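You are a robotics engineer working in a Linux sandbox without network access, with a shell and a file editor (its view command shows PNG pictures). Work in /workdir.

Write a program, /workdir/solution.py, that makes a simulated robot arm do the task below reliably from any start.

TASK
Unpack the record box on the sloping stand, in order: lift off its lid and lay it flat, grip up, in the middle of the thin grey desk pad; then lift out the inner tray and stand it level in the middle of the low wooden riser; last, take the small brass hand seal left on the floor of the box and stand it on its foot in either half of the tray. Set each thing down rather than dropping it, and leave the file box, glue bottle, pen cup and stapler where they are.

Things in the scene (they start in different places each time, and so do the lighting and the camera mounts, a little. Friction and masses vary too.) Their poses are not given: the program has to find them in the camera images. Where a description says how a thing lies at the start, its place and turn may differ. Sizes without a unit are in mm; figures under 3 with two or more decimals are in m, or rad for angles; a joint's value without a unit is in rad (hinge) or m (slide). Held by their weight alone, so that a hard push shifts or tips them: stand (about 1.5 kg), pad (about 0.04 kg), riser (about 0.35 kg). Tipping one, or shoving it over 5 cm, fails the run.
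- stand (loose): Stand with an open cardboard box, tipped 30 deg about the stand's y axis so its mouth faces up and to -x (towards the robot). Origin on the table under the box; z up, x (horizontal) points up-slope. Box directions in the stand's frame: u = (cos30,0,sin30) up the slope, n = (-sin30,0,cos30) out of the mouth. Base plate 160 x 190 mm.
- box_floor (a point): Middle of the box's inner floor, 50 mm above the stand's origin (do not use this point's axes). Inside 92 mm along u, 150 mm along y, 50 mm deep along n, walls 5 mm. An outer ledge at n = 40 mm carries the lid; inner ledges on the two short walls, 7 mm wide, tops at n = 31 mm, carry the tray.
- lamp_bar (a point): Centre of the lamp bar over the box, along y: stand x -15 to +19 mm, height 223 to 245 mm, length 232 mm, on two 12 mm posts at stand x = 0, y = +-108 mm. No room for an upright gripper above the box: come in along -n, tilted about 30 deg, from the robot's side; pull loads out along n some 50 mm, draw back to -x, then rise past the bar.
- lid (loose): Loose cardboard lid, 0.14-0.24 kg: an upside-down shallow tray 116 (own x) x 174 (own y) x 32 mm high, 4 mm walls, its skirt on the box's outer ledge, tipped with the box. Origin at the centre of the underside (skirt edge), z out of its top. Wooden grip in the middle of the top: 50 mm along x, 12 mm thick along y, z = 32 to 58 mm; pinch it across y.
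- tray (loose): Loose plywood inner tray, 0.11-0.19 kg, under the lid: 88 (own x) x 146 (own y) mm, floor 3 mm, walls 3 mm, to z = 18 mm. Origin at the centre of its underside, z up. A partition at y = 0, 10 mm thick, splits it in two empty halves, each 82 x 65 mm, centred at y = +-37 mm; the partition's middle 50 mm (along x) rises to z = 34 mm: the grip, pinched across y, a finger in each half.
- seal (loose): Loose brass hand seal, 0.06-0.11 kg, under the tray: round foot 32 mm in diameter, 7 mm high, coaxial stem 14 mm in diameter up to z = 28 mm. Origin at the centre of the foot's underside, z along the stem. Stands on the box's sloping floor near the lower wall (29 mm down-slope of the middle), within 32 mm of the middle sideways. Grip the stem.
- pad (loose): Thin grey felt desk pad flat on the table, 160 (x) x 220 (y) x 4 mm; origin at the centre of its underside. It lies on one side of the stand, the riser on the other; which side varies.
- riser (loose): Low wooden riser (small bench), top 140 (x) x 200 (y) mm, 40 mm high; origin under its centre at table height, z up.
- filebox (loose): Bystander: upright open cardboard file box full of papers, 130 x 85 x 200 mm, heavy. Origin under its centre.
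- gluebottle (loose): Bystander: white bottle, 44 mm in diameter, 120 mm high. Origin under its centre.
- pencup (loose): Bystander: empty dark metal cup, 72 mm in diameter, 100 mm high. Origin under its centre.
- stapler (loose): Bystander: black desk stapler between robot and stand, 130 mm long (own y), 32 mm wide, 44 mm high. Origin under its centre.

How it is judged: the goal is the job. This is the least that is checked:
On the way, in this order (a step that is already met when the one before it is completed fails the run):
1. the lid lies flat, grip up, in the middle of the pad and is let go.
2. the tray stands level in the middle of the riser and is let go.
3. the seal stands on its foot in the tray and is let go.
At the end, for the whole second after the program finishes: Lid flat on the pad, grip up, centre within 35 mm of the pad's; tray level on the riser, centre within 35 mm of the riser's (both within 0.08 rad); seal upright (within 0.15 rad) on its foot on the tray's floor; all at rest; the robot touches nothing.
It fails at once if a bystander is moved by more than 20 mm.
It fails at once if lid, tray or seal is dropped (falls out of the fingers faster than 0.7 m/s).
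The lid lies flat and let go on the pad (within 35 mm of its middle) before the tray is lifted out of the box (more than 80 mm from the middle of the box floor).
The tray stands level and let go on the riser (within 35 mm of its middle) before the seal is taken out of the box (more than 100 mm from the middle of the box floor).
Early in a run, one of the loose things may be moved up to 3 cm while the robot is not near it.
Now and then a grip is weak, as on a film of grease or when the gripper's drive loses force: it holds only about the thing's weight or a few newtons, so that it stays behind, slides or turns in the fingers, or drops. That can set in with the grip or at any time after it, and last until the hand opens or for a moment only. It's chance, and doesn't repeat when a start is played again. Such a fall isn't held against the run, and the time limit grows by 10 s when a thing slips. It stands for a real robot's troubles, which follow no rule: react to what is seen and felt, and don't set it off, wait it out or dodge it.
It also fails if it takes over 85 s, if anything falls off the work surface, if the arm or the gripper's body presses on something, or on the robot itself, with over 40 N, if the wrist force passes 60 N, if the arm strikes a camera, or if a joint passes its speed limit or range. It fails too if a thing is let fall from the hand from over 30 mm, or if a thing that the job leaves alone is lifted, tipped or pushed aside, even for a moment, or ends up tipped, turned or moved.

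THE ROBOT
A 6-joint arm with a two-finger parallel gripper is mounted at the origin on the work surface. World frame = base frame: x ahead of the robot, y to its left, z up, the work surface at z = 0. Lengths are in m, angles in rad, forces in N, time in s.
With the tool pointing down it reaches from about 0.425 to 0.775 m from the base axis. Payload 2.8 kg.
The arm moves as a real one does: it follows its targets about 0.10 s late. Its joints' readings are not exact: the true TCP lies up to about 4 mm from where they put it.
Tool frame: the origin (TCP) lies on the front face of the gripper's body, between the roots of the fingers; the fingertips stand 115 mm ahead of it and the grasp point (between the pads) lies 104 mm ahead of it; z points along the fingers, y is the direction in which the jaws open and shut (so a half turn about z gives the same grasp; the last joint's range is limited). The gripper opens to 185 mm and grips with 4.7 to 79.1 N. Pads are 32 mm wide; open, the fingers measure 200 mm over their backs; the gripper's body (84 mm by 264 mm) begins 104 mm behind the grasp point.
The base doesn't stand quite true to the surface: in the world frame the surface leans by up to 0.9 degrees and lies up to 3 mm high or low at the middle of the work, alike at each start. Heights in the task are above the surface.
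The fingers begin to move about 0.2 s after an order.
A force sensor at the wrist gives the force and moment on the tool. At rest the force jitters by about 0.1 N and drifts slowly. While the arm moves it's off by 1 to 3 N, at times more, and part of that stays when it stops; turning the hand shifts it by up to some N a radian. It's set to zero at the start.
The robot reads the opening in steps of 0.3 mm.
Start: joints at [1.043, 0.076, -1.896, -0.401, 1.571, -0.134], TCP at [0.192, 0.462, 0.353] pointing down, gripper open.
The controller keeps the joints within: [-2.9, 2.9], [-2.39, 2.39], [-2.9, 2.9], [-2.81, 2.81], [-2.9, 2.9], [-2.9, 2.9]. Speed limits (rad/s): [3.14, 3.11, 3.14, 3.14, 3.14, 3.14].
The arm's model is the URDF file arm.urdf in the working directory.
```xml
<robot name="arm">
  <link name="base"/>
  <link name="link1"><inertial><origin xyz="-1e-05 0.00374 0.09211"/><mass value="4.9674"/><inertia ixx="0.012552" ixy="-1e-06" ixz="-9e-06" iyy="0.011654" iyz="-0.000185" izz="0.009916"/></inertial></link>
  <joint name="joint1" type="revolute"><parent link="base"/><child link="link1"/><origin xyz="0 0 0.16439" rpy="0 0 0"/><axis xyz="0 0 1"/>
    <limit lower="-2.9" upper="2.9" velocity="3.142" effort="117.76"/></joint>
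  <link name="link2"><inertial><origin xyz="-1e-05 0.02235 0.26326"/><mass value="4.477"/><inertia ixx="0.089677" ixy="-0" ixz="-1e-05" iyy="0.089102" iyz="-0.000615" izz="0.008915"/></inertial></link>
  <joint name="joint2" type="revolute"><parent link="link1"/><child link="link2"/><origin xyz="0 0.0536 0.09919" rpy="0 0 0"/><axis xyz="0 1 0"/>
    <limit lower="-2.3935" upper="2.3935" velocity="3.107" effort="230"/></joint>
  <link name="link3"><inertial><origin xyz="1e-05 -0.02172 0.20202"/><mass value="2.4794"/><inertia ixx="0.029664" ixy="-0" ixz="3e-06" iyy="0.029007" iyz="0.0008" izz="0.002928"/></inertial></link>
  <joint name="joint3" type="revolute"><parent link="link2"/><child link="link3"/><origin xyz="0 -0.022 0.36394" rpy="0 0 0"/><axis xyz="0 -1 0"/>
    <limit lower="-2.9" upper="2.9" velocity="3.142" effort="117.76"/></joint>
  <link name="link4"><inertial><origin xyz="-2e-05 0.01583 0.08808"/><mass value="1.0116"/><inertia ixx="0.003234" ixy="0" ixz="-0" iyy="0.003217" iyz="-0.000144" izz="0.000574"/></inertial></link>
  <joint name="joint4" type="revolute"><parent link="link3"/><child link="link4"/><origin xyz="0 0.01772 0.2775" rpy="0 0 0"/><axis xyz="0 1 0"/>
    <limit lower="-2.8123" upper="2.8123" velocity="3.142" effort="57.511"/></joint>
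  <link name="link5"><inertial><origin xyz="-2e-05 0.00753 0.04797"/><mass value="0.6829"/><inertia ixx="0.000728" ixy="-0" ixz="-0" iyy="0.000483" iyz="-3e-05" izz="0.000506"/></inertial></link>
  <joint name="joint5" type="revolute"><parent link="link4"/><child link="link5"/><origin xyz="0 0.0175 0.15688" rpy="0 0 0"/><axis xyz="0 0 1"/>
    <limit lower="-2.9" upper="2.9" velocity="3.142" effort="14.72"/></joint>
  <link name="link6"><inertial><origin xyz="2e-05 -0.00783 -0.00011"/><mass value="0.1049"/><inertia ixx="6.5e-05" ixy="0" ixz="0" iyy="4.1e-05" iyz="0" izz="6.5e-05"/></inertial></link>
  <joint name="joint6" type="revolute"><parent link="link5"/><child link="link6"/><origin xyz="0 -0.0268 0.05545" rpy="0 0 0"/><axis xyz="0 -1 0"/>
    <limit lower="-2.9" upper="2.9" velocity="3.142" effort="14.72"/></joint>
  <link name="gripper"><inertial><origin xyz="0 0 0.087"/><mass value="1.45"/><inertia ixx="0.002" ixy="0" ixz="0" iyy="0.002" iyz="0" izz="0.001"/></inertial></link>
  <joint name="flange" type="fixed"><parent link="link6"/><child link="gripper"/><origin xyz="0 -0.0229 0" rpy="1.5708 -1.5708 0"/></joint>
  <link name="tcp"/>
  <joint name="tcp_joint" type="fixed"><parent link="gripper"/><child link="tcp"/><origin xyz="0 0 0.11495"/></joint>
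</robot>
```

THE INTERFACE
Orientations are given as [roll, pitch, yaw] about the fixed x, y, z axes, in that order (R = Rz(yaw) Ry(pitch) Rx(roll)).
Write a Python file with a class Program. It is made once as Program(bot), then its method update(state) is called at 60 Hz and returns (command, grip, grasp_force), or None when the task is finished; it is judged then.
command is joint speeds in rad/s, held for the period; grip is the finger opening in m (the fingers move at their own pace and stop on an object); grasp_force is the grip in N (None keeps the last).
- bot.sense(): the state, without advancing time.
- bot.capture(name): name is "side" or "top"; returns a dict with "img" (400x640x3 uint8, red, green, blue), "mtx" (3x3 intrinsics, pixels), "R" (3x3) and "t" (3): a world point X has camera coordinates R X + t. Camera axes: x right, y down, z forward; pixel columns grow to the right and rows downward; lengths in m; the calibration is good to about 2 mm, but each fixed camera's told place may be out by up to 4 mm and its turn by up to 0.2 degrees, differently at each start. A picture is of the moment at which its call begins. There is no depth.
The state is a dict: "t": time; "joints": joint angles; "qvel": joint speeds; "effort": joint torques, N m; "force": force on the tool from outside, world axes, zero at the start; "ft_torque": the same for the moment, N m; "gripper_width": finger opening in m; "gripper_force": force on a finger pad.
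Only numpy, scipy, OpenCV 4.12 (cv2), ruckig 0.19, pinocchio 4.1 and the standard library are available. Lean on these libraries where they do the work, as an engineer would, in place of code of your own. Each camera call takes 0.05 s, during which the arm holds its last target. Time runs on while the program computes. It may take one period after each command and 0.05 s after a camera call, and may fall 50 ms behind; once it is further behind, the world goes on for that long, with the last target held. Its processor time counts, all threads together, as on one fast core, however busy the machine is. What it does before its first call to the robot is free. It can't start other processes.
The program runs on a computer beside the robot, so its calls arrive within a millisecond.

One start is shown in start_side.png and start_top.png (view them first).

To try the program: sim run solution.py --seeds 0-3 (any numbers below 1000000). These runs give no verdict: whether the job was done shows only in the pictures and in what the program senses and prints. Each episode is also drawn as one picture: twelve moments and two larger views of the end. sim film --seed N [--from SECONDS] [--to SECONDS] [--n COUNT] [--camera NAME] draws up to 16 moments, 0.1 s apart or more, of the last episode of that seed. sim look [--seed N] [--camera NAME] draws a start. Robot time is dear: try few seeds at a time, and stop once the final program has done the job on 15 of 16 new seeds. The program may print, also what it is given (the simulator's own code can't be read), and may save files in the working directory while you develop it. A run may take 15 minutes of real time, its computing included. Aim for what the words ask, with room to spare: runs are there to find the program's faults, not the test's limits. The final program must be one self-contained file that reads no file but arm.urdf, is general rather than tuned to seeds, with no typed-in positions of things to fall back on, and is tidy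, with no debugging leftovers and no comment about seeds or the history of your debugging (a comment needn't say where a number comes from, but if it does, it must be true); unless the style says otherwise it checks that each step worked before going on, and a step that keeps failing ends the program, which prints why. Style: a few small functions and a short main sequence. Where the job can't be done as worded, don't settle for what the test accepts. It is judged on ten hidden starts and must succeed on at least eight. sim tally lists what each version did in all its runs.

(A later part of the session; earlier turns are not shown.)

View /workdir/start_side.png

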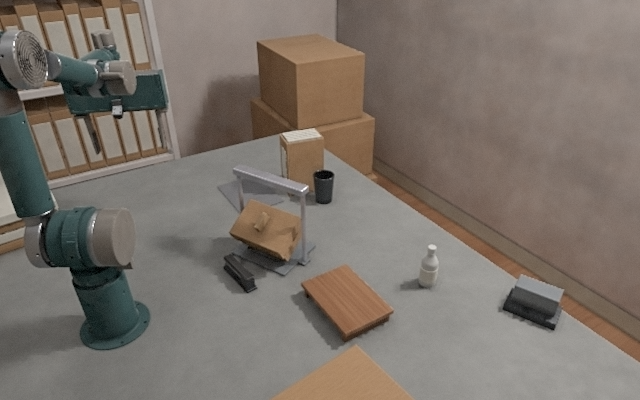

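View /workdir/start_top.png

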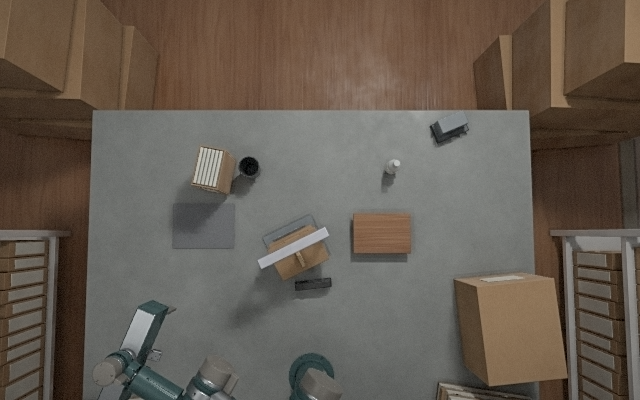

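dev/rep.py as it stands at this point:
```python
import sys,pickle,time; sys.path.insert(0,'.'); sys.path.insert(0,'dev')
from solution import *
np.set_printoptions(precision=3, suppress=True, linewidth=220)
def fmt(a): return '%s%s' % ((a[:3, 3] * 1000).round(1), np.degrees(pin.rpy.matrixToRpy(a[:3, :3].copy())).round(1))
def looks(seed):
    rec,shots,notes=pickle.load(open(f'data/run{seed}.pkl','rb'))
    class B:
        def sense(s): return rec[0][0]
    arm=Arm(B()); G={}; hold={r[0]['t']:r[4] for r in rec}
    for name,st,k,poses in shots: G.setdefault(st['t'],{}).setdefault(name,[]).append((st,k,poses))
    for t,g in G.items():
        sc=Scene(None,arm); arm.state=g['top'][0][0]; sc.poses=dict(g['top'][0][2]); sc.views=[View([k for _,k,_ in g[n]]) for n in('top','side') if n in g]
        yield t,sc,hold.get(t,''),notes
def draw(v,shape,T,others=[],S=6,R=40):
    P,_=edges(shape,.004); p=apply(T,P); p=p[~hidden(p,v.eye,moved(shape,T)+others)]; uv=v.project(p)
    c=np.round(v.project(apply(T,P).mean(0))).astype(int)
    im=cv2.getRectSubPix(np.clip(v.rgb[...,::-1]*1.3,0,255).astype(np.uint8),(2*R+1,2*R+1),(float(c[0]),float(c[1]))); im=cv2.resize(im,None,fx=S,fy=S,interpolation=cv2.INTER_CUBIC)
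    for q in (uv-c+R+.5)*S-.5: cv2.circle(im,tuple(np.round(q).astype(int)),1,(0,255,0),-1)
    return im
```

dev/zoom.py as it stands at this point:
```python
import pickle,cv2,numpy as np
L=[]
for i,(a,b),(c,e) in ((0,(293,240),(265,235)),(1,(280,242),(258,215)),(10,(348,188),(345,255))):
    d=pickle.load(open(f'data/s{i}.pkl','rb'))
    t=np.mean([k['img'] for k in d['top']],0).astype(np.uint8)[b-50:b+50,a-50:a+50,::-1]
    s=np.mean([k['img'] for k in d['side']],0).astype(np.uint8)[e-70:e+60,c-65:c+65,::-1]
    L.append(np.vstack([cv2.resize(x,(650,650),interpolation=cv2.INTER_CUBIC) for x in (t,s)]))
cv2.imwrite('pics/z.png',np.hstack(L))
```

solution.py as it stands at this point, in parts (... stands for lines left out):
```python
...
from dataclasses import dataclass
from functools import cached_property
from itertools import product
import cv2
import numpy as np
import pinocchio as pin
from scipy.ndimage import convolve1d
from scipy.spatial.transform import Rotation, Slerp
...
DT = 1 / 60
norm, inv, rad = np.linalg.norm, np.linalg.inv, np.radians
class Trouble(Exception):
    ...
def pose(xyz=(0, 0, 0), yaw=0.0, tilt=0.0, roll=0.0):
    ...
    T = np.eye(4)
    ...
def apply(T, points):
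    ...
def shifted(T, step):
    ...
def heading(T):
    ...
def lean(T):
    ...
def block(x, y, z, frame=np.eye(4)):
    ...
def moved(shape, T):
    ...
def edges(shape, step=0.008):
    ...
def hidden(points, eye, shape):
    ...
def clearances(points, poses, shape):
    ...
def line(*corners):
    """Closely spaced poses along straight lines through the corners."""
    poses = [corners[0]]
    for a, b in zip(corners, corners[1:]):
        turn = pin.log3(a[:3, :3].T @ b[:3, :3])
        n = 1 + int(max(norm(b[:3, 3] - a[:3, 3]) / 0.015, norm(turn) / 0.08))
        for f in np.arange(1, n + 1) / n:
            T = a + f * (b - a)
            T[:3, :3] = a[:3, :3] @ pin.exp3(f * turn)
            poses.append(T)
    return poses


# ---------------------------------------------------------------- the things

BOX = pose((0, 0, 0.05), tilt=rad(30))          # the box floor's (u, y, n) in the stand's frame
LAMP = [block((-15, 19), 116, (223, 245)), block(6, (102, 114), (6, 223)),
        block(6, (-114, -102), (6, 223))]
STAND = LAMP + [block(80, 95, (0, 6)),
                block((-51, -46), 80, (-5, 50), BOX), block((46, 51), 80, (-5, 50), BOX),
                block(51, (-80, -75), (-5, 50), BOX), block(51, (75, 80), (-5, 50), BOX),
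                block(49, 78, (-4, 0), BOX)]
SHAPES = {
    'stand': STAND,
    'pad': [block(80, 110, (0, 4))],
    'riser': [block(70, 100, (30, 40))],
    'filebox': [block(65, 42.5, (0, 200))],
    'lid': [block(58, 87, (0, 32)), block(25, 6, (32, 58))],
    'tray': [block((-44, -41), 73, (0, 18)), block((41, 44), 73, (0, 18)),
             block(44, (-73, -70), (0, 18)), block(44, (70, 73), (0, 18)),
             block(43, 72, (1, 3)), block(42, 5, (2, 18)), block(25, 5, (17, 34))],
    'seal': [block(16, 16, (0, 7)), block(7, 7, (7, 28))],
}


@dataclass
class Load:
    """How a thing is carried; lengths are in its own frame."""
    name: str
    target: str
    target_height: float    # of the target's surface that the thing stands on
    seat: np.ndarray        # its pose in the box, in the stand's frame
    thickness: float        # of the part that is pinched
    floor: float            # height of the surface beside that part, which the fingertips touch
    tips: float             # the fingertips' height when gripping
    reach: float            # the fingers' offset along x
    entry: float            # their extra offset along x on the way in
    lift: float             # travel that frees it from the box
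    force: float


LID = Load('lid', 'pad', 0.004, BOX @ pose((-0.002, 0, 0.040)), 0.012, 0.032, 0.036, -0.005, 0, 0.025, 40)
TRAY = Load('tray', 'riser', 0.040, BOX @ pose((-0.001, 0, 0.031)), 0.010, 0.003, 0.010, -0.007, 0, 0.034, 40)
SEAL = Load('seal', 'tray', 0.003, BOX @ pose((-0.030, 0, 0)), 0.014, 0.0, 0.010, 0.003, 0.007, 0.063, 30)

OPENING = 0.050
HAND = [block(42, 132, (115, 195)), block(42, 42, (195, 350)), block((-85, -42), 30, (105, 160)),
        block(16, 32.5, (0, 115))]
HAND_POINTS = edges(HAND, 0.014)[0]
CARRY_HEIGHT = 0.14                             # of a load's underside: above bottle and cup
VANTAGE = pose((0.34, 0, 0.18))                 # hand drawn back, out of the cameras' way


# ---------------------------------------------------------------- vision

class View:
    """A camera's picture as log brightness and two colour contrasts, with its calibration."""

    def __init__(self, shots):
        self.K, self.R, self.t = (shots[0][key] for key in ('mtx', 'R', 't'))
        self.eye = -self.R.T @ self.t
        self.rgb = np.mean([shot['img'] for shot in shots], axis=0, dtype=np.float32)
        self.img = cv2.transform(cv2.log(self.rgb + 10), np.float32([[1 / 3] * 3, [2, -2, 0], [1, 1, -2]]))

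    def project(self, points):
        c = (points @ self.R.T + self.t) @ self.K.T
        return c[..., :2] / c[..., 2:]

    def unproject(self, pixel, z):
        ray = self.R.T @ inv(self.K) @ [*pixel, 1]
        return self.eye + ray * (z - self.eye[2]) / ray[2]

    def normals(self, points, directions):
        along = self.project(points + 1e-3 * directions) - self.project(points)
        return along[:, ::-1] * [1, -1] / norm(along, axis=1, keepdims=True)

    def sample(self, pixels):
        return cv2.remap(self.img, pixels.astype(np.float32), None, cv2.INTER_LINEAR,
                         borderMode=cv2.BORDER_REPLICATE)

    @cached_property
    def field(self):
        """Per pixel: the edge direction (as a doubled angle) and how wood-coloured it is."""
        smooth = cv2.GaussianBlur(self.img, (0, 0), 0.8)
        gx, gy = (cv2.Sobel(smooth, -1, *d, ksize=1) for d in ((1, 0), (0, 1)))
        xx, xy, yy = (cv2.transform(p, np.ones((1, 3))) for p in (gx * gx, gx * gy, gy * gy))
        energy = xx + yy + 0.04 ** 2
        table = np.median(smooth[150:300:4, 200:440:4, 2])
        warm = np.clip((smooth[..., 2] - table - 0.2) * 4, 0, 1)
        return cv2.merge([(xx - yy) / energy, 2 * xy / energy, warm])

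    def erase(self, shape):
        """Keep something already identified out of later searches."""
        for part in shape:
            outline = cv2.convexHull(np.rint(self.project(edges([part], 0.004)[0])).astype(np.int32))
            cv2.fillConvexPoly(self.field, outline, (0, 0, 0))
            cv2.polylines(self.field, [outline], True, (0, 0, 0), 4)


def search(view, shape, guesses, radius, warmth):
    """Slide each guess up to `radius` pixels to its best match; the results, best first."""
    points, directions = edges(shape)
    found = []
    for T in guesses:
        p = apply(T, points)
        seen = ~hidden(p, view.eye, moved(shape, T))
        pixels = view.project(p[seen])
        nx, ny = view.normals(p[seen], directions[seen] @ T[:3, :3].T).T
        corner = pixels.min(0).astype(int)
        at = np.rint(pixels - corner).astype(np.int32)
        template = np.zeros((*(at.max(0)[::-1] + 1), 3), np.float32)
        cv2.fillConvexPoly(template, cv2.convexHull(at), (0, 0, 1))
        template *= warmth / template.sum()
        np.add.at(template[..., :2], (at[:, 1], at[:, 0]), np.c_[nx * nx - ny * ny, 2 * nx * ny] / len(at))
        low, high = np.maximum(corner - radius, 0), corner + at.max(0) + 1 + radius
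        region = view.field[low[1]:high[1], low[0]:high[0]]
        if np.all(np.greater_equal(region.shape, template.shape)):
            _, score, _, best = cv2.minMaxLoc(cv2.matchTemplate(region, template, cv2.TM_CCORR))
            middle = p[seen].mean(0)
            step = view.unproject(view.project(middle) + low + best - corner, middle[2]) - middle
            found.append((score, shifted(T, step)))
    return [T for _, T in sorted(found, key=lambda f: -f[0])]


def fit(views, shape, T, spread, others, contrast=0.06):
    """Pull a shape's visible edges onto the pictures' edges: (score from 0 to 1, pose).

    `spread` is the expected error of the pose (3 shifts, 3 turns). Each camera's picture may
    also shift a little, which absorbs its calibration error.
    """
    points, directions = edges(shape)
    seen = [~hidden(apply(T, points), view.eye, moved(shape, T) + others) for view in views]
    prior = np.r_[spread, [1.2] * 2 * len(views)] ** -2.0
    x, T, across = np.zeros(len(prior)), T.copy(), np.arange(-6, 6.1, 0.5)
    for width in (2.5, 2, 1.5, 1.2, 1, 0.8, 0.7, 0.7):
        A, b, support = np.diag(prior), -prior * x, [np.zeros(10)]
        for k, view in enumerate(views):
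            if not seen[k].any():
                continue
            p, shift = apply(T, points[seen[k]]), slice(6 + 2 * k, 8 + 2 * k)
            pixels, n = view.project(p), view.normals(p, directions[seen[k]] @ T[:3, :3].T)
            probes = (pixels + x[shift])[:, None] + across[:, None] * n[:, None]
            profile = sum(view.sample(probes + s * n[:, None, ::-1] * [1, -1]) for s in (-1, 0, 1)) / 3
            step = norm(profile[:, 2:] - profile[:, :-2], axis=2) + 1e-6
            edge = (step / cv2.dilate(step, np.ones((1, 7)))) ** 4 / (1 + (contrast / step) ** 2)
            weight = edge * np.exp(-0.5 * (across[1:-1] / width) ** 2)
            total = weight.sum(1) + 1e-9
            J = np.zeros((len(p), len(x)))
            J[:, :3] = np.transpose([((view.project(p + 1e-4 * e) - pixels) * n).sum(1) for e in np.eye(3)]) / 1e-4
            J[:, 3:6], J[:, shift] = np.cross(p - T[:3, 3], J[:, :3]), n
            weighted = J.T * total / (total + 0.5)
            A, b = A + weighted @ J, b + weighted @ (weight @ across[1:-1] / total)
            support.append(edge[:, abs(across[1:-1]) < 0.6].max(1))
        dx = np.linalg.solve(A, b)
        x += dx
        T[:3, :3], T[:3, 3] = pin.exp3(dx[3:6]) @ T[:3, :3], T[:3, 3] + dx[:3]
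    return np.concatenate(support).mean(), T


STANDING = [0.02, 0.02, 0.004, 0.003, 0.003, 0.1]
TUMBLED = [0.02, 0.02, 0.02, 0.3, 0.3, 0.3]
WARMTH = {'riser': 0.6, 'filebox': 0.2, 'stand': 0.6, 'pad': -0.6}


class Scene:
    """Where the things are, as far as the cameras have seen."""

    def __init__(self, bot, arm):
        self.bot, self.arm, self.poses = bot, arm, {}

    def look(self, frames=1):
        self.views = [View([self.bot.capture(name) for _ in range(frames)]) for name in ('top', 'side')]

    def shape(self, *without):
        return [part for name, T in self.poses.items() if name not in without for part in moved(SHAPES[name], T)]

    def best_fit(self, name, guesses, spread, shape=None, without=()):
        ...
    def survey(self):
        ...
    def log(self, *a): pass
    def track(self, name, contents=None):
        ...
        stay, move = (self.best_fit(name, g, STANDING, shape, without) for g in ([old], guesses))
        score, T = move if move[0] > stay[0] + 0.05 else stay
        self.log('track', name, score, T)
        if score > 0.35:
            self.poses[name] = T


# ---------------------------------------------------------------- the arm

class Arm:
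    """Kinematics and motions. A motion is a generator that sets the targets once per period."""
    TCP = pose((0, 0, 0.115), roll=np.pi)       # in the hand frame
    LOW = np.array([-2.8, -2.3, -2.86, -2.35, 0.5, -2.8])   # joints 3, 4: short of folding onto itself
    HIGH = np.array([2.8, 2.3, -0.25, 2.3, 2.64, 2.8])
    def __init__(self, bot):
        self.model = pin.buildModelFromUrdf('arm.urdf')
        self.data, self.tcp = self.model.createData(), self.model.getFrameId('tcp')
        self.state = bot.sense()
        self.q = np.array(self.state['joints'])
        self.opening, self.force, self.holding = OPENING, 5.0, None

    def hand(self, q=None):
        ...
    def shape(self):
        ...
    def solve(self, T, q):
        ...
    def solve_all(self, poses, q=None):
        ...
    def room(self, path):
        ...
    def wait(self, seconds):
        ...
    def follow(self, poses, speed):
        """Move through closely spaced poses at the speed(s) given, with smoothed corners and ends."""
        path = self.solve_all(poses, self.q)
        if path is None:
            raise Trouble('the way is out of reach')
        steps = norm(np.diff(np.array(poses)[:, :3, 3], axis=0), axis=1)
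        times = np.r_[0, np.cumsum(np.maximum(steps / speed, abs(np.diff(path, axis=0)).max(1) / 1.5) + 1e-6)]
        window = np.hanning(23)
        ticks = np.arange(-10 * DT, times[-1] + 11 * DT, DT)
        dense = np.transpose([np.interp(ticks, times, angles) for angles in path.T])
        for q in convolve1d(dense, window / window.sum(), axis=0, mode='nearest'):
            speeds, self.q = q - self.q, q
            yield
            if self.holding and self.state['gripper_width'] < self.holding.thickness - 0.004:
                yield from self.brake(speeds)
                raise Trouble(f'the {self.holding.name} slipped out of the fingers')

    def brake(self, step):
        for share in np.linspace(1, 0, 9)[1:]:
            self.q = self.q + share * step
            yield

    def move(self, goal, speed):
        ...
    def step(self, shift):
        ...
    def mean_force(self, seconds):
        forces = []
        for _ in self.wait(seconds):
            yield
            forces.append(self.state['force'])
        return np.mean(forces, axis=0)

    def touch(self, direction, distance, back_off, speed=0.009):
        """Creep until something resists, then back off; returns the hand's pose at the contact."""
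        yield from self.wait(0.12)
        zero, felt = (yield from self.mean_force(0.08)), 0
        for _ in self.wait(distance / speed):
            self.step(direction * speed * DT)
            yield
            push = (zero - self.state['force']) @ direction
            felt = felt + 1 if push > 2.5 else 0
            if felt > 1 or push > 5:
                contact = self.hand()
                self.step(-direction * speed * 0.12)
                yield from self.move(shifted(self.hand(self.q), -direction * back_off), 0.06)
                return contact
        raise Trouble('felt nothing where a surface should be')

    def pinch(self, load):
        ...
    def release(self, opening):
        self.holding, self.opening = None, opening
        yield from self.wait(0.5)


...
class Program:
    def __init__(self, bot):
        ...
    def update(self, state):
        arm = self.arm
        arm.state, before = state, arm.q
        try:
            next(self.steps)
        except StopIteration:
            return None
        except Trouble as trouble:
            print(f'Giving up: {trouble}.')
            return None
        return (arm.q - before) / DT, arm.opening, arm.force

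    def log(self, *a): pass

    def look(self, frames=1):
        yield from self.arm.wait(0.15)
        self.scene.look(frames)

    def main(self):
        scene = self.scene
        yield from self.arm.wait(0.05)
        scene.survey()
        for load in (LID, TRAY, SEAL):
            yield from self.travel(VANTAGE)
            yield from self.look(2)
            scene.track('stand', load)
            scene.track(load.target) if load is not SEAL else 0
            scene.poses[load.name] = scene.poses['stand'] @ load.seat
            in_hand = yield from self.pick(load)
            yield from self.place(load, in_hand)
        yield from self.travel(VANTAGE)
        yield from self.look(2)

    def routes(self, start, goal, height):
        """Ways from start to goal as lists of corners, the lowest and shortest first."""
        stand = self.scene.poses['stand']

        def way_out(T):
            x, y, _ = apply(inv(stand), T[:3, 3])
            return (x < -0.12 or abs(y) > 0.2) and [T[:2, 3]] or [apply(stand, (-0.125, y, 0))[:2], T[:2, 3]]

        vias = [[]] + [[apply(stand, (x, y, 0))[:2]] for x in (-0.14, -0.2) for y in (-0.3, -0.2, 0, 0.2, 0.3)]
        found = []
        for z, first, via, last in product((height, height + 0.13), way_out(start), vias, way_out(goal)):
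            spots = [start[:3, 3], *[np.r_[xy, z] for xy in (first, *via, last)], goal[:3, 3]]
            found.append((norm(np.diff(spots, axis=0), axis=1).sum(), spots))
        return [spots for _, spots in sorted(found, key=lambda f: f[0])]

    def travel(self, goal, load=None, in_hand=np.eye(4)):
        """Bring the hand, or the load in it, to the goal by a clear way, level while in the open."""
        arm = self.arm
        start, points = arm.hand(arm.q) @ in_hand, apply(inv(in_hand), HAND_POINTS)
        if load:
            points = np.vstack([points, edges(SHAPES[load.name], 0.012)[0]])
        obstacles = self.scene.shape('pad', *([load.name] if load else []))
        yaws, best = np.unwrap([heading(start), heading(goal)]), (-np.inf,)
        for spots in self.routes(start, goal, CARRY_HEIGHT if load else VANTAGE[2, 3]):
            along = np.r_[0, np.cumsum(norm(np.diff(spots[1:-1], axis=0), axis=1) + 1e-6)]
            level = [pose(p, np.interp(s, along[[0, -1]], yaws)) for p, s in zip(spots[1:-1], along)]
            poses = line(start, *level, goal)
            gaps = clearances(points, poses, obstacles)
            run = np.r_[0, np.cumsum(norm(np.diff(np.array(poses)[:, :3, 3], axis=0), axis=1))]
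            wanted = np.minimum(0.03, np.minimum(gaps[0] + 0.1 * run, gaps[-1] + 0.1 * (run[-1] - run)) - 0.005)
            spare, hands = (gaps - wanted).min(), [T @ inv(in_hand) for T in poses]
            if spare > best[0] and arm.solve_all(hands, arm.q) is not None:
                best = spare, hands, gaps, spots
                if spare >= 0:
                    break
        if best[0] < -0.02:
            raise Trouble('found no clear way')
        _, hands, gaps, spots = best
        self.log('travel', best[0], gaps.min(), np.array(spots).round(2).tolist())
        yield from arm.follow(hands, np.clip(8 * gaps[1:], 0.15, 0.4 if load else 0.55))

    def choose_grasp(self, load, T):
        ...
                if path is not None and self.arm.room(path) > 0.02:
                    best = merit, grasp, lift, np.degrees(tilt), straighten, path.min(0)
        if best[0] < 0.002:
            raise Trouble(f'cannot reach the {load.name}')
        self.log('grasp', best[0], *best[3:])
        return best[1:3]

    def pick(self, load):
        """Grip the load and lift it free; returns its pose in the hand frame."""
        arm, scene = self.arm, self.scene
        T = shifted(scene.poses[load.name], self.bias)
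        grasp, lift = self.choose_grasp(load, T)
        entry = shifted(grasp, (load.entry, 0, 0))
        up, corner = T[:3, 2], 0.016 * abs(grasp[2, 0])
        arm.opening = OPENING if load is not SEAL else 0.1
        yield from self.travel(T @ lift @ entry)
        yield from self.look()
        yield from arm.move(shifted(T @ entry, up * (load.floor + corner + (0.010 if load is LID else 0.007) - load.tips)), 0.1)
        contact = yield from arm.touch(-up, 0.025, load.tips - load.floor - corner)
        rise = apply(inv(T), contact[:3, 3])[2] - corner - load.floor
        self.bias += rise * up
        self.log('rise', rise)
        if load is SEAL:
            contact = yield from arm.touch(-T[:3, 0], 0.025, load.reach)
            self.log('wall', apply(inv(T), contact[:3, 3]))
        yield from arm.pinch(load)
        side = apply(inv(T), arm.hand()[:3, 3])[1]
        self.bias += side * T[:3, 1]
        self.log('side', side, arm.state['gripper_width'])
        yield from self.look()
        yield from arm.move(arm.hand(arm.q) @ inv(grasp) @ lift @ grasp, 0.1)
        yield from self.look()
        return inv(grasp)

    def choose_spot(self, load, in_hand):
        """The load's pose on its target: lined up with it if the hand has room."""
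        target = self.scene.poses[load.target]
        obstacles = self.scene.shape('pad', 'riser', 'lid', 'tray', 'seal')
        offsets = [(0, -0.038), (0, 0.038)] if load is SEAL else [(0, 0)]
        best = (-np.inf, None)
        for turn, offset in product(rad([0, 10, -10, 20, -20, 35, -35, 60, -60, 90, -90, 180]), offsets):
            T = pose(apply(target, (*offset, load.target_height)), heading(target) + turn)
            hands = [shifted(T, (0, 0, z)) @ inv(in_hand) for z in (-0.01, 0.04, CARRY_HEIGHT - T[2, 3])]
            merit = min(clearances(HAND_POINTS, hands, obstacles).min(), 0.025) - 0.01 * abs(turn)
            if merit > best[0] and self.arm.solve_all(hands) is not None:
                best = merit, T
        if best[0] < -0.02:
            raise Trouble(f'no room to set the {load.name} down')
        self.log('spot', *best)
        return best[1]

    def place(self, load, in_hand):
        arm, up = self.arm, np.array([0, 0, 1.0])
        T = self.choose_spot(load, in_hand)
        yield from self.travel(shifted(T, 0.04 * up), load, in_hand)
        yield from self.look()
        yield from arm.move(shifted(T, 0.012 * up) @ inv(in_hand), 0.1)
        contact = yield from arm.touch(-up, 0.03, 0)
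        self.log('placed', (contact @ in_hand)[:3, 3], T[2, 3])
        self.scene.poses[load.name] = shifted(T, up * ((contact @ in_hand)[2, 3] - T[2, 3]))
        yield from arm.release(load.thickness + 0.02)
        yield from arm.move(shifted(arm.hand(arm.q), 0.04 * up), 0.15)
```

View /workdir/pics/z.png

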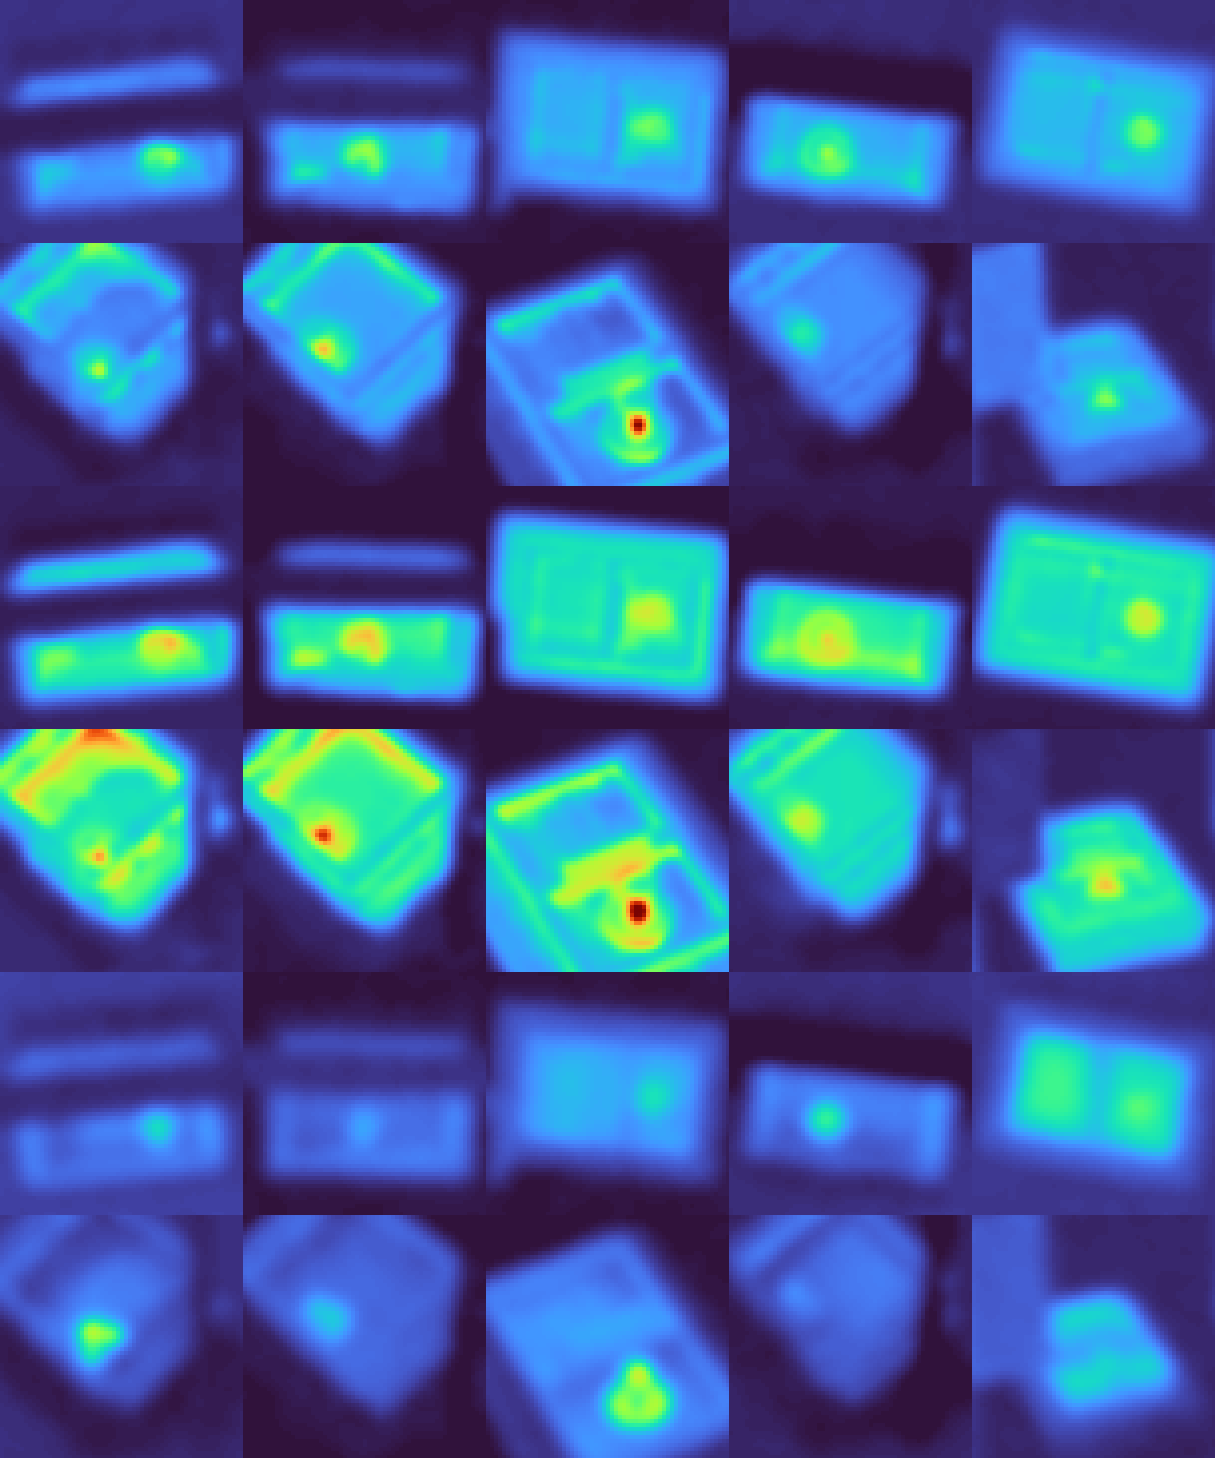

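```bash
cd /workdir; python3 - <<'E'
s=open('solution.py').read()
s=s.replace("""                block(49, 78, (-4, 0), BOX)]""","""                block(49, 78, (-4, 0), BOX),
                block((-58, -50), 87, (36, 40), BOX), block((50, 58), 87, (36, 40), BOX),
                block(58, (-87, -79), (36, 40), BOX), block(58, (79, 87), (36, 40), BOX)]""")
s=s.replace("""    def erase(self""",'''    @cached_property
    def brass(self):
        """Per pixel: how much yellower it is than its surroundings."""
        smooth, yellow = cv2.GaussianBlur(self.rgb, (0, 0), 1.5), np.float32([[-1, 3, -2]])
        both = cv2.transform(cv2.log(smooth + 10) + smooth / 100, yellow)
        return both - cv2.GaussianBlur(both, (0, 0), 5)

    def erase(self''')
s=s.replace('''    def sample(self, pixels):
        return cv2.remap(self.img, pixels.astype(np.float32), None, cv2.INTER_LINEAR,
                         borderMode=cv2.BORDER_REPLICATE)

''','')
s=s.replace("def search(view",'''def sample(image, pixels):
    return cv2.remap(image, pixels.astype(np.float32), None, cv2.INTER_LINEAR, borderMode=cv2.BORDER_REPLICATE)


def outline(view, shape, T):
    """The visible edge points of a shape at T, and their directions in the picture as doubled angles."""
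    points, directions = edges(shape)
    points = apply(T, points)
    seen = ~hidden(points, view.eye, moved(shape, T))
    nx, ny = view.normals(points[seen], directions[seen] @ T[:3, :3].T).T
    return points[seen], np.c_[nx * nx - ny * ny, 2 * nx * ny]


def search(view''',1)
s=s.replace("view.sample(probes","sample(view.img, probes")
a=s.index("def search(view"); b=s.index("def fit(")
s=s[:a]+'''def search(view, shape, guesses, radius, warmth):
    """Slide each guess up to `radius` pixels to its best match: (score, pose) pairs, best first."""
    found = []
    for T in guesses:
        points, angles = outline(view, shape, T)
        pixels = view.project(points)
        corner = pixels.min(0).astype(int)
        at = np.rint(pixels - corner).astype(np.int32)
        template = np.zeros((*(at.max(0)[::-1] + 1), 3), np.float32)
        cv2.fillConvexPoly(template, cv2.convexHull(at), (0, 0, 1))
        template *= warmth / template.sum()
        np.add.at(template[..., :2], (at[:, 1], at[:, 0]), angles / len(at))
        low, high = np.maximum(corner - radius, 0), corner + at.max(0) + 1 + radius
        region = view.field[low[1]:high[1], low[0]:high[0]]
        if np.all(np.greater_equal(region.shape, template.shape)):
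            _, score, _, best = cv2.minMaxLoc(cv2.matchTemplate(region, template, cv2.TM_CCORR))
            middle = points.mean(0)
            step = view.unproject(view.project(middle) + low + best - corner, middle[2]) - middle
            found.append((score, shifted(T, step)))
    return sorted(found, key=lambda f: -f[0])


def find_height(top, side, shape, T):
    """Slide a pose along the top camera's line of sight to its best match from the side: (score, pose)."""
    points, angles = outline(side, shape, T)
    sight = top.eye - T[:3, 3]
    steps = np.outer(np.arange(-0.005, 0.11, 0.004) - points[:, 2].min(), sight / sight[2])
    scores = (sample(side.field, side.project(points + steps[:, None]))[..., :2] * angles).sum(2).mean(1)
    return scores.max(), shifted(T, steps[scores.argmax()])


'''+s[b:]
a=s.index("STANDING = ["); b=s.index("# ---------------------------------------------------------------- the arm")
s=s[:a]+'''STANDING = [0.02, 0.02, 0.003, 0.003, 0.003, 0.1]       # spreads for fit()
GRIPPED = [0.006, 0.006, 0.006, 0.03, 0.2, 0.03]
TUMBLED = [0.02, 0.02, 0.02, 0.2, 0.2, 0.2]
WARMTH = {'riser': 0.6, 'filebox': 0.2, 'stand': 0.6, 'pad': -0.6}
CLOSED_BOX = LAMP + moved(SHAPES['lid'], LID.seat)


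class Scene:
    """Where the things are, as far as the cameras have seen."""

    def __init__(self, bot, arm):
        self.bot, self.arm, self.poses, self.views = bot, arm, {}, []

    def log(self, *a): pass

    def look(self, frames):
        self.views = [View([self.bot.capture(name) for _ in range(frames)]) for name in ('top', 'side')]

    def shape(self, *without):
        return [part for name, T in self.poses.items() if name not in without for part in moved(SHAPES[name], T)]

    def best_fit(self, name, guesses, spread, closed=False):
        shape, without = (CLOSED_BOX, ['lid']) if closed else (SHAPES[name], [])
        others = self.shape(name, *without) + self.arm.shape()
        return max((fit(self.views, shape, T, spread, others, 0.03 if name == 'pad' else 0.06) for T in guesses),
                   key=lambda result: result[0])

    def survey(self):
        """Find the furniture anywhere within the arm's reach."""
        top = self.views[0]
        for name, warmth in WARMTH.items():
            shape, spots, radius = SHAPES[name], product([0.6], (-0.3, 0.3)), 75
            if name == 'stand':
                shape, spots, radius = CLOSED_BOX, product((0.5, 0.66), (-0.16, 0, 0.16)), 32
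            guesses = [pose((*spot, 0), yaw) for spot in spots for yaw in rad(np.arange(-44, 45, 4))]
            found = search(top, shape, guesses, radius, warmth)
            guesses = [T for match, T in found[:4] if match > 0.8 * found[0][0]]
            score, T = self.best_fit(name, guesses, STANDING, name == 'stand')
            self.log('survey', name, score, T, found[0][0])
            if score < 0.35:
                raise Trouble(f'cannot find the {name}')
            self.poses[name] = T
            top.erase(moved(shape, T))
        self.poses['lid'] = self.poses['stand'] @ LID.seat

    def track(self, name):
        """Follow a piece of furniture that may have been nudged; tells whether it has been."""
        old = self.poses[name]
        closed = name == 'stand' and self.in_box(LID)
        guesses = [old @ pose(yaw=yaw) for yaw in rad([-10, -5, 0, 5, 10])]
        found = search(self.views[0], CLOSED_BOX if closed else SHAPES[name], guesses, 13, WARMTH[name])
        stay, move = (self.best_fit(name, g, STANDING, closed) for g in ([old], [T for _, T in found[:2]]))
        score, T = move if move[0] > stay[0] + 0.05 else stay
        change = inv(old) @ T
        nudged = score > 0.45 and (norm(change[:2, 3]) > 0.007 or abs(heading(change)) > 0.035)
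        self.log('track', name, score, change, 'NUDGED' * int(nudged))
        if nudged:
            self.poses[name] = T
            if closed:
                self.poses['lid'] = T @ LID.seat
        return nudged

    def in_box(self, load):
        """Whether a load sits in the box the way it was packed."""
        offset = inv(self.poses['stand'] @ load.seat) @ self.poses[load.name]
        room = (0.07, 0.07, 0.001) if load is SEAL else 0.001
        return np.all(abs(offset[:3, 3]) < room) and lean(offset) < 0.01

    def in_place(self, load):
        offset = inv(self.poses[load.target]) @ self.poses[load.name]
        x, y, z = offset[:3, 3]
        central = abs(x) < 0.03 and 0.014 < abs(y) < 0.06 if load is SEAL else np.hypot(x, y) < 0.015
        return central and abs(z - load.target_height) < 0.012 and lean(offset) < 0.07

    def find_board(self, load):
        """Find the lid or the tray: where it should be or, failing that, wherever it fell."""
        name, shape, seat = load.name, SHAPES[load.name], self.poses['stand'] @ load.seat
        last = self.poses[name]
        score, T = self.best_fit(name, [last], TUMBLED)
        self.log('near', name, score, T)
        if score < 0.6 or norm((T - last)[:3, 3]) > 0.012:
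            turns = product(rad(np.arange(-80, 91, 10)), rad([-20, 0, 15, 30, 45, 60]), rad([-20, 0, 20]))
            guesses = [pose((*last[:2, 3], 0.03), heading(last) + yaw, tilt, roll) for yaw, tilt, roll in turns]
            found = [(match + side_match, G) for match, G in search(self.views[0], shape, guesses, 45, 0.5)[:40]
                     for side_match, G in [find_height(*self.views, shape, G)]]
            found.sort(key=lambda f: -f[0])
            score, T = self.best_fit(name, [T, seat] + [G for _, G in found[:8]], TUMBLED)
            self.log('far', name, score, T)
        if score < 0.5:
            raise Trouble(f'cannot see the {name} lying grip up')
        offset = inv(seat) @ T
        self.poses[name] = seat if norm(offset[:3, 3]) < 0.009 and norm(pin.log3(offset[:3, :3])) < 0.1 else T

    def find_seal(self):
        """Find the yellowest spot on any surface the seal could be standing on."""
        poses, screens = self.poses, self.shape('seal') + self.arm.shape()
        surfaces = [(poses['stand'] @ BOX, 0.030, 0.056), (poses['tray'] @ pose((0, 0, 0.003)), 0.027, 0.056),
                    (poses['riser'] @ pose((0, 0, 0.04)), 0.07, 0.1), (poses['lid'] @ pose((0, 0, 0.032)), 0.058, 0.087),
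                    (pose((*poses['seal'][:2, 3], 0.002), heading(poses['stand'])), 0.2, 0.2)]
        best = (0, None)
        for frame, half_x, half_y in surfaces:
            grid = np.mgrid[-half_x:half_x + 1e-4:0.002, -half_y:half_y:0.002, 0.012:0.013:1].T[0]
            yellow = np.array([sample(view.brass, view.project(apply(frame, grid))).ravel() for view in self.views])
            likely = np.argsort(-yellow[0])[:1500]
            spots, yellow = grid.reshape(-1, 3)[likely], yellow[:, likely]
            top_hidden, side_hidden = (hidden(apply(frame, spots), view.eye, screens) for view in self.views)
            scores = np.where(top_hidden, 0, yellow[0]) + np.where(side_hidden, 0.3 * yellow[0] * ~top_hidden, 0.7 * yellow[1])
            self.log('  seal', scores.max(), spots[scores.argmax()], yellow[:, scores.argmax()], top_hidden[scores.argmax()], side_hidden[scores.argmax()])
            if scores.max() > best[0]:
                best = scores.max(), frame @ pose(spots[scores.argmax()] * [1, 1, 0])
        if best[0] < 0.25:
            raise Trouble('cannot see the seal')
        poses['seal'] = best[1]

    def find_in_hand(self, load, expected):
        """The pose of the lid or tray as it hangs in the fingers; it may have slid or turned."""
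        grip = pose((0, 0, load.tips + 0.01))
        score, T = self.best_fit(load.name, [expected], GRIPPED)
        if score < 0.65:
            guesses = [shifted(expected @ grip @ pose(tilt=tilt) @ inv(grip), (0, 0, -sag))
                       for tilt in rad([-30, -20, -10, 0, 10, 20]) for sag in (0, 0.012)]
            other = self.best_fit(load.name, guesses, GRIPPED)
            score, T = other if other[0] > score + 0.08 else (score, T)
        self.log('in hand', score, inv(expected) @ T)
        return T


'''+s[b:]
s=s.replace("""        for q in convolve1d(dense, window / window.sum(), axis=0, mode='nearest'):
            speeds, self.q = q - self.q, q
            yield
""","""        zero = self.state['force']
        for q in convolve1d(dense, window / window.sum(), axis=0, mode='nearest'):
            speeds, self.q = q - self.q, q
            yield
            if norm(self.state['force'] - zero) > 15:
                yield from self.brake(-2 * speeds)
                raise Trouble('the hand ran into something')
""")
s=s.replace("self.opening, self.force, self.holding = OPENING, 5.0, None","self.opening, self.force = OPENING, 5.0\n        self.holding, self.in_hand = None, np.eye(4)    # the load, and its pose in the hand frame")
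s=s.replace("""        self.holding, self.opening = None, opening
""","""        self.holding, self.in_hand, self.opening = None, np.eye(4), opening
""")
a=s.index("    def look(self, frames=1):\n        yield from self.arm.wait"); b=s.index("    def routes(")
s=s[:a]+'''    def main(self):
        yield from self.look(frames=3)
        self.scene.survey()
        for load in (LID, TRAY, SEAL):
            self.scene.poses[load.name] = self.scene.poses['stand'] @ load.seat
            yield from self.deliver(load)
        print('Done: lid on the pad, tray on the riser, seal in the tray.')

    def deliver(self, load):
        """Move a load to its target, from wherever it is, until it is seen to be there."""
        for _ in range(6):
            try:
                if not self.arm.holding:
                    yield from self.inspect(load)
                    if self.scene.in_place(load):
                        return
                    yield from self.pick(load)
                yield from self.place(load)
            except Trouble as trouble:
                print(f'{self.arm.state["t"]:.1f} s: {trouble}')
                yield from self.recover(load)
        raise Trouble(f'the {load.name} is still not on the {load.target} after repeated tries')

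    def look(self, frames=1):
        yield from self.arm.wait(0.15)
        self.scene.look(frames)

    def inspect(self, load):
        scene = self.scene
        if norm((self.arm.hand() - VANTAGE)[:3, 3]) > 0.01:
            yield from self.travel(VANTAGE)
        yield from self.look(frames=2)
        packed = scene.in_box(load)
        if scene.track('stand') and packed:
            scene.poses[load.name] = scene.poses['stand'] @ load.seat
        if load is SEAL:
            scene.find_seal()
        else:
            scene.track(load.target)
            scene.find_board(load)
        self.log('found', load.name, inv(scene.poses[load.target]) @ scene.poses[load.name], scene.in_box(load), scene.in_place(load))

    def recover(self, load):
        arm = self.arm
        if arm.holding and arm.dropped():
            self.scene.poses[load.name] = arm.hand() @ arm.in_hand
            yield from arm.release(OPENING)

'''+s[b:]
s=s.replace("if self.holding and self.state['gripper_width'] < self.holding.thickness - 0.004:","if self.dropped():")
s=s.replace("    def brake(self","""    def dropped(self):
        return self.holding and self.state['gripper_width'] < self.holding.thickness - 0.004

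    def brake(self""")
s=s.replace("def travel(self, goal, load=None, in_hand=np.eye(4)):","def travel(self, goal):").replace('''open."""
        arm = self.arm
''','''open."""
        arm = self.arm
        load, in_hand = arm.holding, arm.in_hand
''')
s=s.replace("""        obstacles = self.scene.shape('pad', *([load.name] if load else []))
""","""        obstacles = self.scene.shape('pad', 'seal', *([load.name] if load else []))
""")
a=s.index("    def pick("); b=s.index("    def choose_spot")
s=s[:a]+'''    def pick(self, load):
        """Grip the load and lift it free."""
        arm, scene = self.arm, self.scene
        boxed, T = scene.in_box(load), shifted(scene.poses[load.name], self.bias)
        at_wall = load is SEAL and boxed and apply(inv(scene.poses['stand'] @ BOX), T[:3, 3])[0] < -0.02
        if load is SEAL and boxed:
            u, y, _ = apply(inv(scene.poses['stand'] @ BOX), scene.poses['seal'][:3, 3])
            T = T @ pose((-0.030 - u if at_wall else 0, np.clip(y, -0.028, 0.028) - y, 0))
        grasp, lift = self.choose_grasp(load, T)
        entry = shifted(grasp, (load.entry * at_wall, 0, 0))
        up, corner, above = T[:3, 2], 0.016 * abs(grasp[2, 0]), T @ lift @ entry
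        arm.opening = OPENING
        yield from self.travel(above)
        if load is LID and boxed:
            yield from self.look()
            if scene.track('stand'):
                raise Trouble('the stand has moved')
        try:
            margin = 0.008 if boxed and load is not LID else 0.013
            yield from arm.move(shifted(T @ entry, up * (load.floor + corner + margin - load.tips)), 0.1)
            contact = yield from arm.touch(-up, margin + 0.015, load.tips - load.floor - corner)
            rise = apply(inv(T), contact[:3, 3])[2] - corner - load.floor
            self.log('rise', rise)
            if at_wall:
                contact = yield from arm.touch(-T[:3, 0], 0.025, load.reach)
                self.log('wall', apply(inv(T), contact[:3, 3]))
            yield from arm.pinch(load)
            side = apply(inv(T), arm.hand()[:3, 3])[1]
            self.bias += boxed * (rise * up + side * T[:3, 1])
            self.log('side', side, arm.state['gripper_width'])
            arm.in_hand = inv(grasp)
            yield from arm.move(arm.hand(arm.q) @ inv(grasp) @ lift @ grasp, 0.1)
        except Trouble:
            yield from arm.release(load.thickness + 0.02)
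            yield from arm.move(above, 0.08)
            raise
        yield from self.look()
        if load is not SEAL:
            scene.find_in_hand(load, arm.hand() @ arm.in_hand)
            scene.poses[load.name] = arm.hand() @ arm.in_hand
            scene.track(load.target)

'''+s[b:]
s=s.replace("""    def place(self, load, in_hand):
        arm, up = self.arm, np.array([0, 0, 1.0])
""","""    def place(self, load):
        arm, up, in_hand = self.arm, np.array([0, 0, 1.0]), self.arm.in_hand
""").replace("shifted(T, 0.04 * up), load, in_hand)\n        yield from self.look()\n","""shifted(T, 0.04 * up))
        yield from self.look()
        if load is not SEAL:
            self.scene.find_in_hand(load, arm.hand() @ arm.in_hand)
""")
s=s.replace("speed=0.009","speed=0.01")
open('solution.py','w').write(s)
E
cat > dev/t5.py <<'E'
from rep import *
class B:
    def sense(s): return d['state']
for i in range(16):
    d=pickle.load(open(f'data/s{i}.pkl','rb')); sc=Scene(None,Arm(B())); sc.views=[View(d[c][:3]) for c in('top','side')]
    o=[]; sc.log=lambda *a:o.append('%s %.2f %.2f %s'%(a[1][:4],a[2],a[4],(a[3][:3,3]*1e3).round().astype(int)))
    t=time.process_time(); sc.survey(); print(i,*o,'%.1f'%(time.process_time()-t))
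for seed in (0,3,4):
    for t,sc,hold,notes in looks(seed):
        if t>10 and norm(sc.arm.hand()[:3,3]-VANTAGE[:3,3])<.01:
            sc.log=lambda *a:print('  ',*[fmt(x) if isinstance(x,np.ndarray) and x.shape==(4,4) else x for x in a]); print(seed,t)
            t0=time.process_time()
            sc.poses.setdefault('tray',sc.poses['stand']@TRAY.seat)
            if t>25: sc.poses.setdefault('seal',sc.poses['stand']@SEAL.seat); sc.find_seal()
            sc.find_board(LID); sc.find_board(TRAY); print(time.process_time()-t0)
E
OMP_NUM_THREADS=1 python3 dev/t5.py
```

```text
0 rise 0.67 1.51 [ 494 -400   -2] file 0.66 0.91 [660 380   2] stan 0.67 1.03 [483  58   1] pad 0.88 0.79 [428 418   2] 1.8
1 rise 0.72 1.49 [516 419   0] file 0.68 0.86 [721 383   2] stan 0.70 0.99 [489 123  -1] pad 0.67 0.53 [525 421   1] 1.5
2 rise 0.87 1.46 [615 355   1] file 0.76 0.70 [830 401   1] stan 0.72 0.93 [654  65   0] pad 0.73 0.55 [618 338   1] 1.7
3 rise 0.84 1.50 [ 337 -264    0] file 0.68 0.72 [727 319  -1] stan 0.63 0.90 [621 -54   1] pad 0.80 0.59 [531 271   3] 1.6
4 rise 0.83 1.47 [571 284   1] file 0.60 0.62 [792 303   1] stan 0.62 0.93 [695 -30  -1] pad 0.80 0.65 [ 360 -214    4] 2.0
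5 rise 0.82 1.47 [ 546 -362    0] file 0.74 0.76 [717 336   1] stan 0.73 0.91 [479 134   0] pad 0.68 0.53 [426 433   4] 2.1
6 rise 0.76 1.49 [ 517 -264    1] file 0.69 0.80 [667 323   2] stan 0.68 0.88 [641 -31  -1] pad 0.66 0.61 [337 252   5] 1.7
7 rise 0.63 1.48 [ 458 -439   -1] file 0.65 0.77 [705 359   0] stan 0.76 0.95 [582 125   0] pad 0.75 0.58 [467 445   5] 2.4
8 rise 0.86 1.50 [380 361   0] file 0.65 0.85 [689 347   1] stan 0.68 1.06 [545 -15   0] pad 0.58 0.56 [ 493 -324    3] 1.9
9 rise 0.83 1.48 [510 377   0] file 0.74 0.79 [709 364  -1] stan 0.63 0.84 [627 -70  -4] pad 0.65 0.52 [ 377 -256   -2] 1.7
10 rise 0.82 1.47 [ 383 -223    1] file 0.67 0.77 [724 334   0] stan 0.68 0.90 [ 641 -117    0] pad 0.85 0.69 [505 424   5] 2.2
11 rise 0.81 1.50 [ 407 -278    1] file 0.61 0.81 [718 357   4] stan 0.68 0.88 [458 121   1] pad 0.80 0.63 [355 403   6] 1.8
12 rise 0.71 1.47 [ 419 -375    0] file 0.64 0.80 [748 413   1] stan 0.63 1.01 [561  61  -3] pad 0.84 0.60 [560 336   4] 1.9
13 rise 0.83 1.47 [447 196   0] file 0.76 0.90 [590 439   2] stan 0.64 0.97 [703 138   1] pad 0.58 0.69 [ 478 -396    1] 1.7
14 rise 0.79 1.46 [504 403   0] file 0.67 0.79 [714 380   0] stan 0.68 0.98 [489 -76  -2] pad 0.87 0.79 [ 563 -353    0] 1.7
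15 rise 0.80 1.40 [ 534 -296   -1] file 0.66 0.76 [729 360   0] stan 0.64 0.95 [569 145  -2] pad 0.76 0.58 [ 526 -282    0] 1.8
0 17.8667
   near lid 0.8074224736710841 [430.1 417.8   9.6][ 0.3 -1.8 -1.8]
   near tray 0.6434223470346031 [462.   57.8  76.3][  2.8 -32.4   5.1]
0.0381954620000009
0 31.7333
     seal 0.9244163 [-0.03  -0.024  0.012] [0.473 0.645] False False
     seal 0.17499433 [0.027 0.054 0.012] [0.064 0.159] False False
     seal 0.27979153 [0.034 0.066 0.012] [0.12  0.228] False False
     seal 0.22043233 [0.048 0.069 0.012] [0.17  0.028] False True
     seal 0.12879469 [0.06  0.088 0.012] [ 0.099 -0.041] False True
   near lid 0.8101158807900819 [430.1 417.8   9.6][ 0.3 -1.8 -1.8]
   near tray 0.6523711132359974 [ 493.3 -400.6   41.4][ 1.  -4.9  2.4]
0.15359048700000244
3 16.9417
   near lid 0.8191659865233133 [531.1 268.4   8.9][ 4.1  0.4 -4.9]
   near tray 0.6517699227329371 [601.5 -54.7  76.8][  2.7 -32.2  -2.1]
0.03337804899999952
3 29.9417
     seal 0.7476115 [-0.03   0.002  0.012] [0.327 0.601] False False
     seal 0.18564028 [-0.027  0.054  0.012] [0.104 0.116] False False
     seal 0.30019546 [-0.032  0.066  0.012] [0.074 0.322] False False
     seal 0.22838658 [0.044 0.065 0.012] [0.176 0.094] False True
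     seal 0.12179616 [ 0.012 -0.094  0.012] [ 0.13  -0.012] False False
   near lid 0.819568574687914 [530.9 268.4   9. ][ 4.2  0.6 -4.8]
   near tray 0.7066228515587758 [ 332.9 -268.    43.6][-1.  -0.3 -5.4]
0.11885818500000056
3 46.4167
     seal 0.16931279 [-0.012 -0.056  0.012] [0.13  0.041] False True
     seal 0.9792063 [-0.003 -0.042  0.012] [0.281 0.997] False False
     seal 1.0044092 [ 0.    -0.036  0.012] [0.303 1.002] False False
     seal 0.22460954 [0.044 0.065 0.012] [0.173 0.103] False True
     seal 0.06759251 [-0.058 -0.052  0.012] [0.12  0.097] True False
   near lid 0.8198319448841901 [531.  268.7   8.9][ 4.4  0.5 -4.8]
   near tray 0.68596959378078 [ 333.3 -268.1   43.7][-1.1 -0.5 -5.5]
0.10637181399999918
4 17.2667
   near lid 0.7655282353549772 [ 359.8 -214.8    6. ][ 0.3 -0.8  2.1]
   near tray 0.6207051708838226 [672.1 -31.4  76.7][  1.8 -31.4  -5.6]
0.02947667200000126
4 30.825
     seal 0.647072 [-0.03   0.018  0.012] [0.472 0.25 ] False False
     seal 0.3500836 [0.027 0.05  0.012] [0.166 0.263] False False
     seal 0.36141765 [0.03  0.058 0.012] [0.177 0.263] False False
     seal 0.21884997 [ 0.042 -0.069  0.012] [0.157 0.088] False False
     seal 0.014273962 [-0.014 -0.056  0.012] [0.102 0.02 ] True False
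   near lid 0.7695603764633525 [ 359.7 -214.9    6.2][ 0.3 -0.8  2.2]
   near tray 0.7078679030255774 [570.5 277.6  48.1][ 1.5  1.1 -8.9]
0.11434106100000108
4 47.1583
     seal 0.18916011 [ 0.002 -0.056  0.012] [0.146 0.021] False True
     seal 0.5429312 [-0.007 -0.048  0.012] [0.31  0.333] False False
     seal 0.54202944 [-0.004 -0.044  0.012] [0.309 0.333] False False
     seal 0.22045326 [0.04  0.063 0.012] [0.143 0.111] False False
     seal 0.0 [-0.002 -0.002  0.012] [ 0.314 -0.055] True True
   near lid 0.7659370503827648 [ 359.7 -214.8    6. ][ 0.3 -0.7  2.2]
   near tray 0.6959716359139279 [570.1 277.4  48.3][ 0.9  0.8 -9.4]
0.10794940799999964
```

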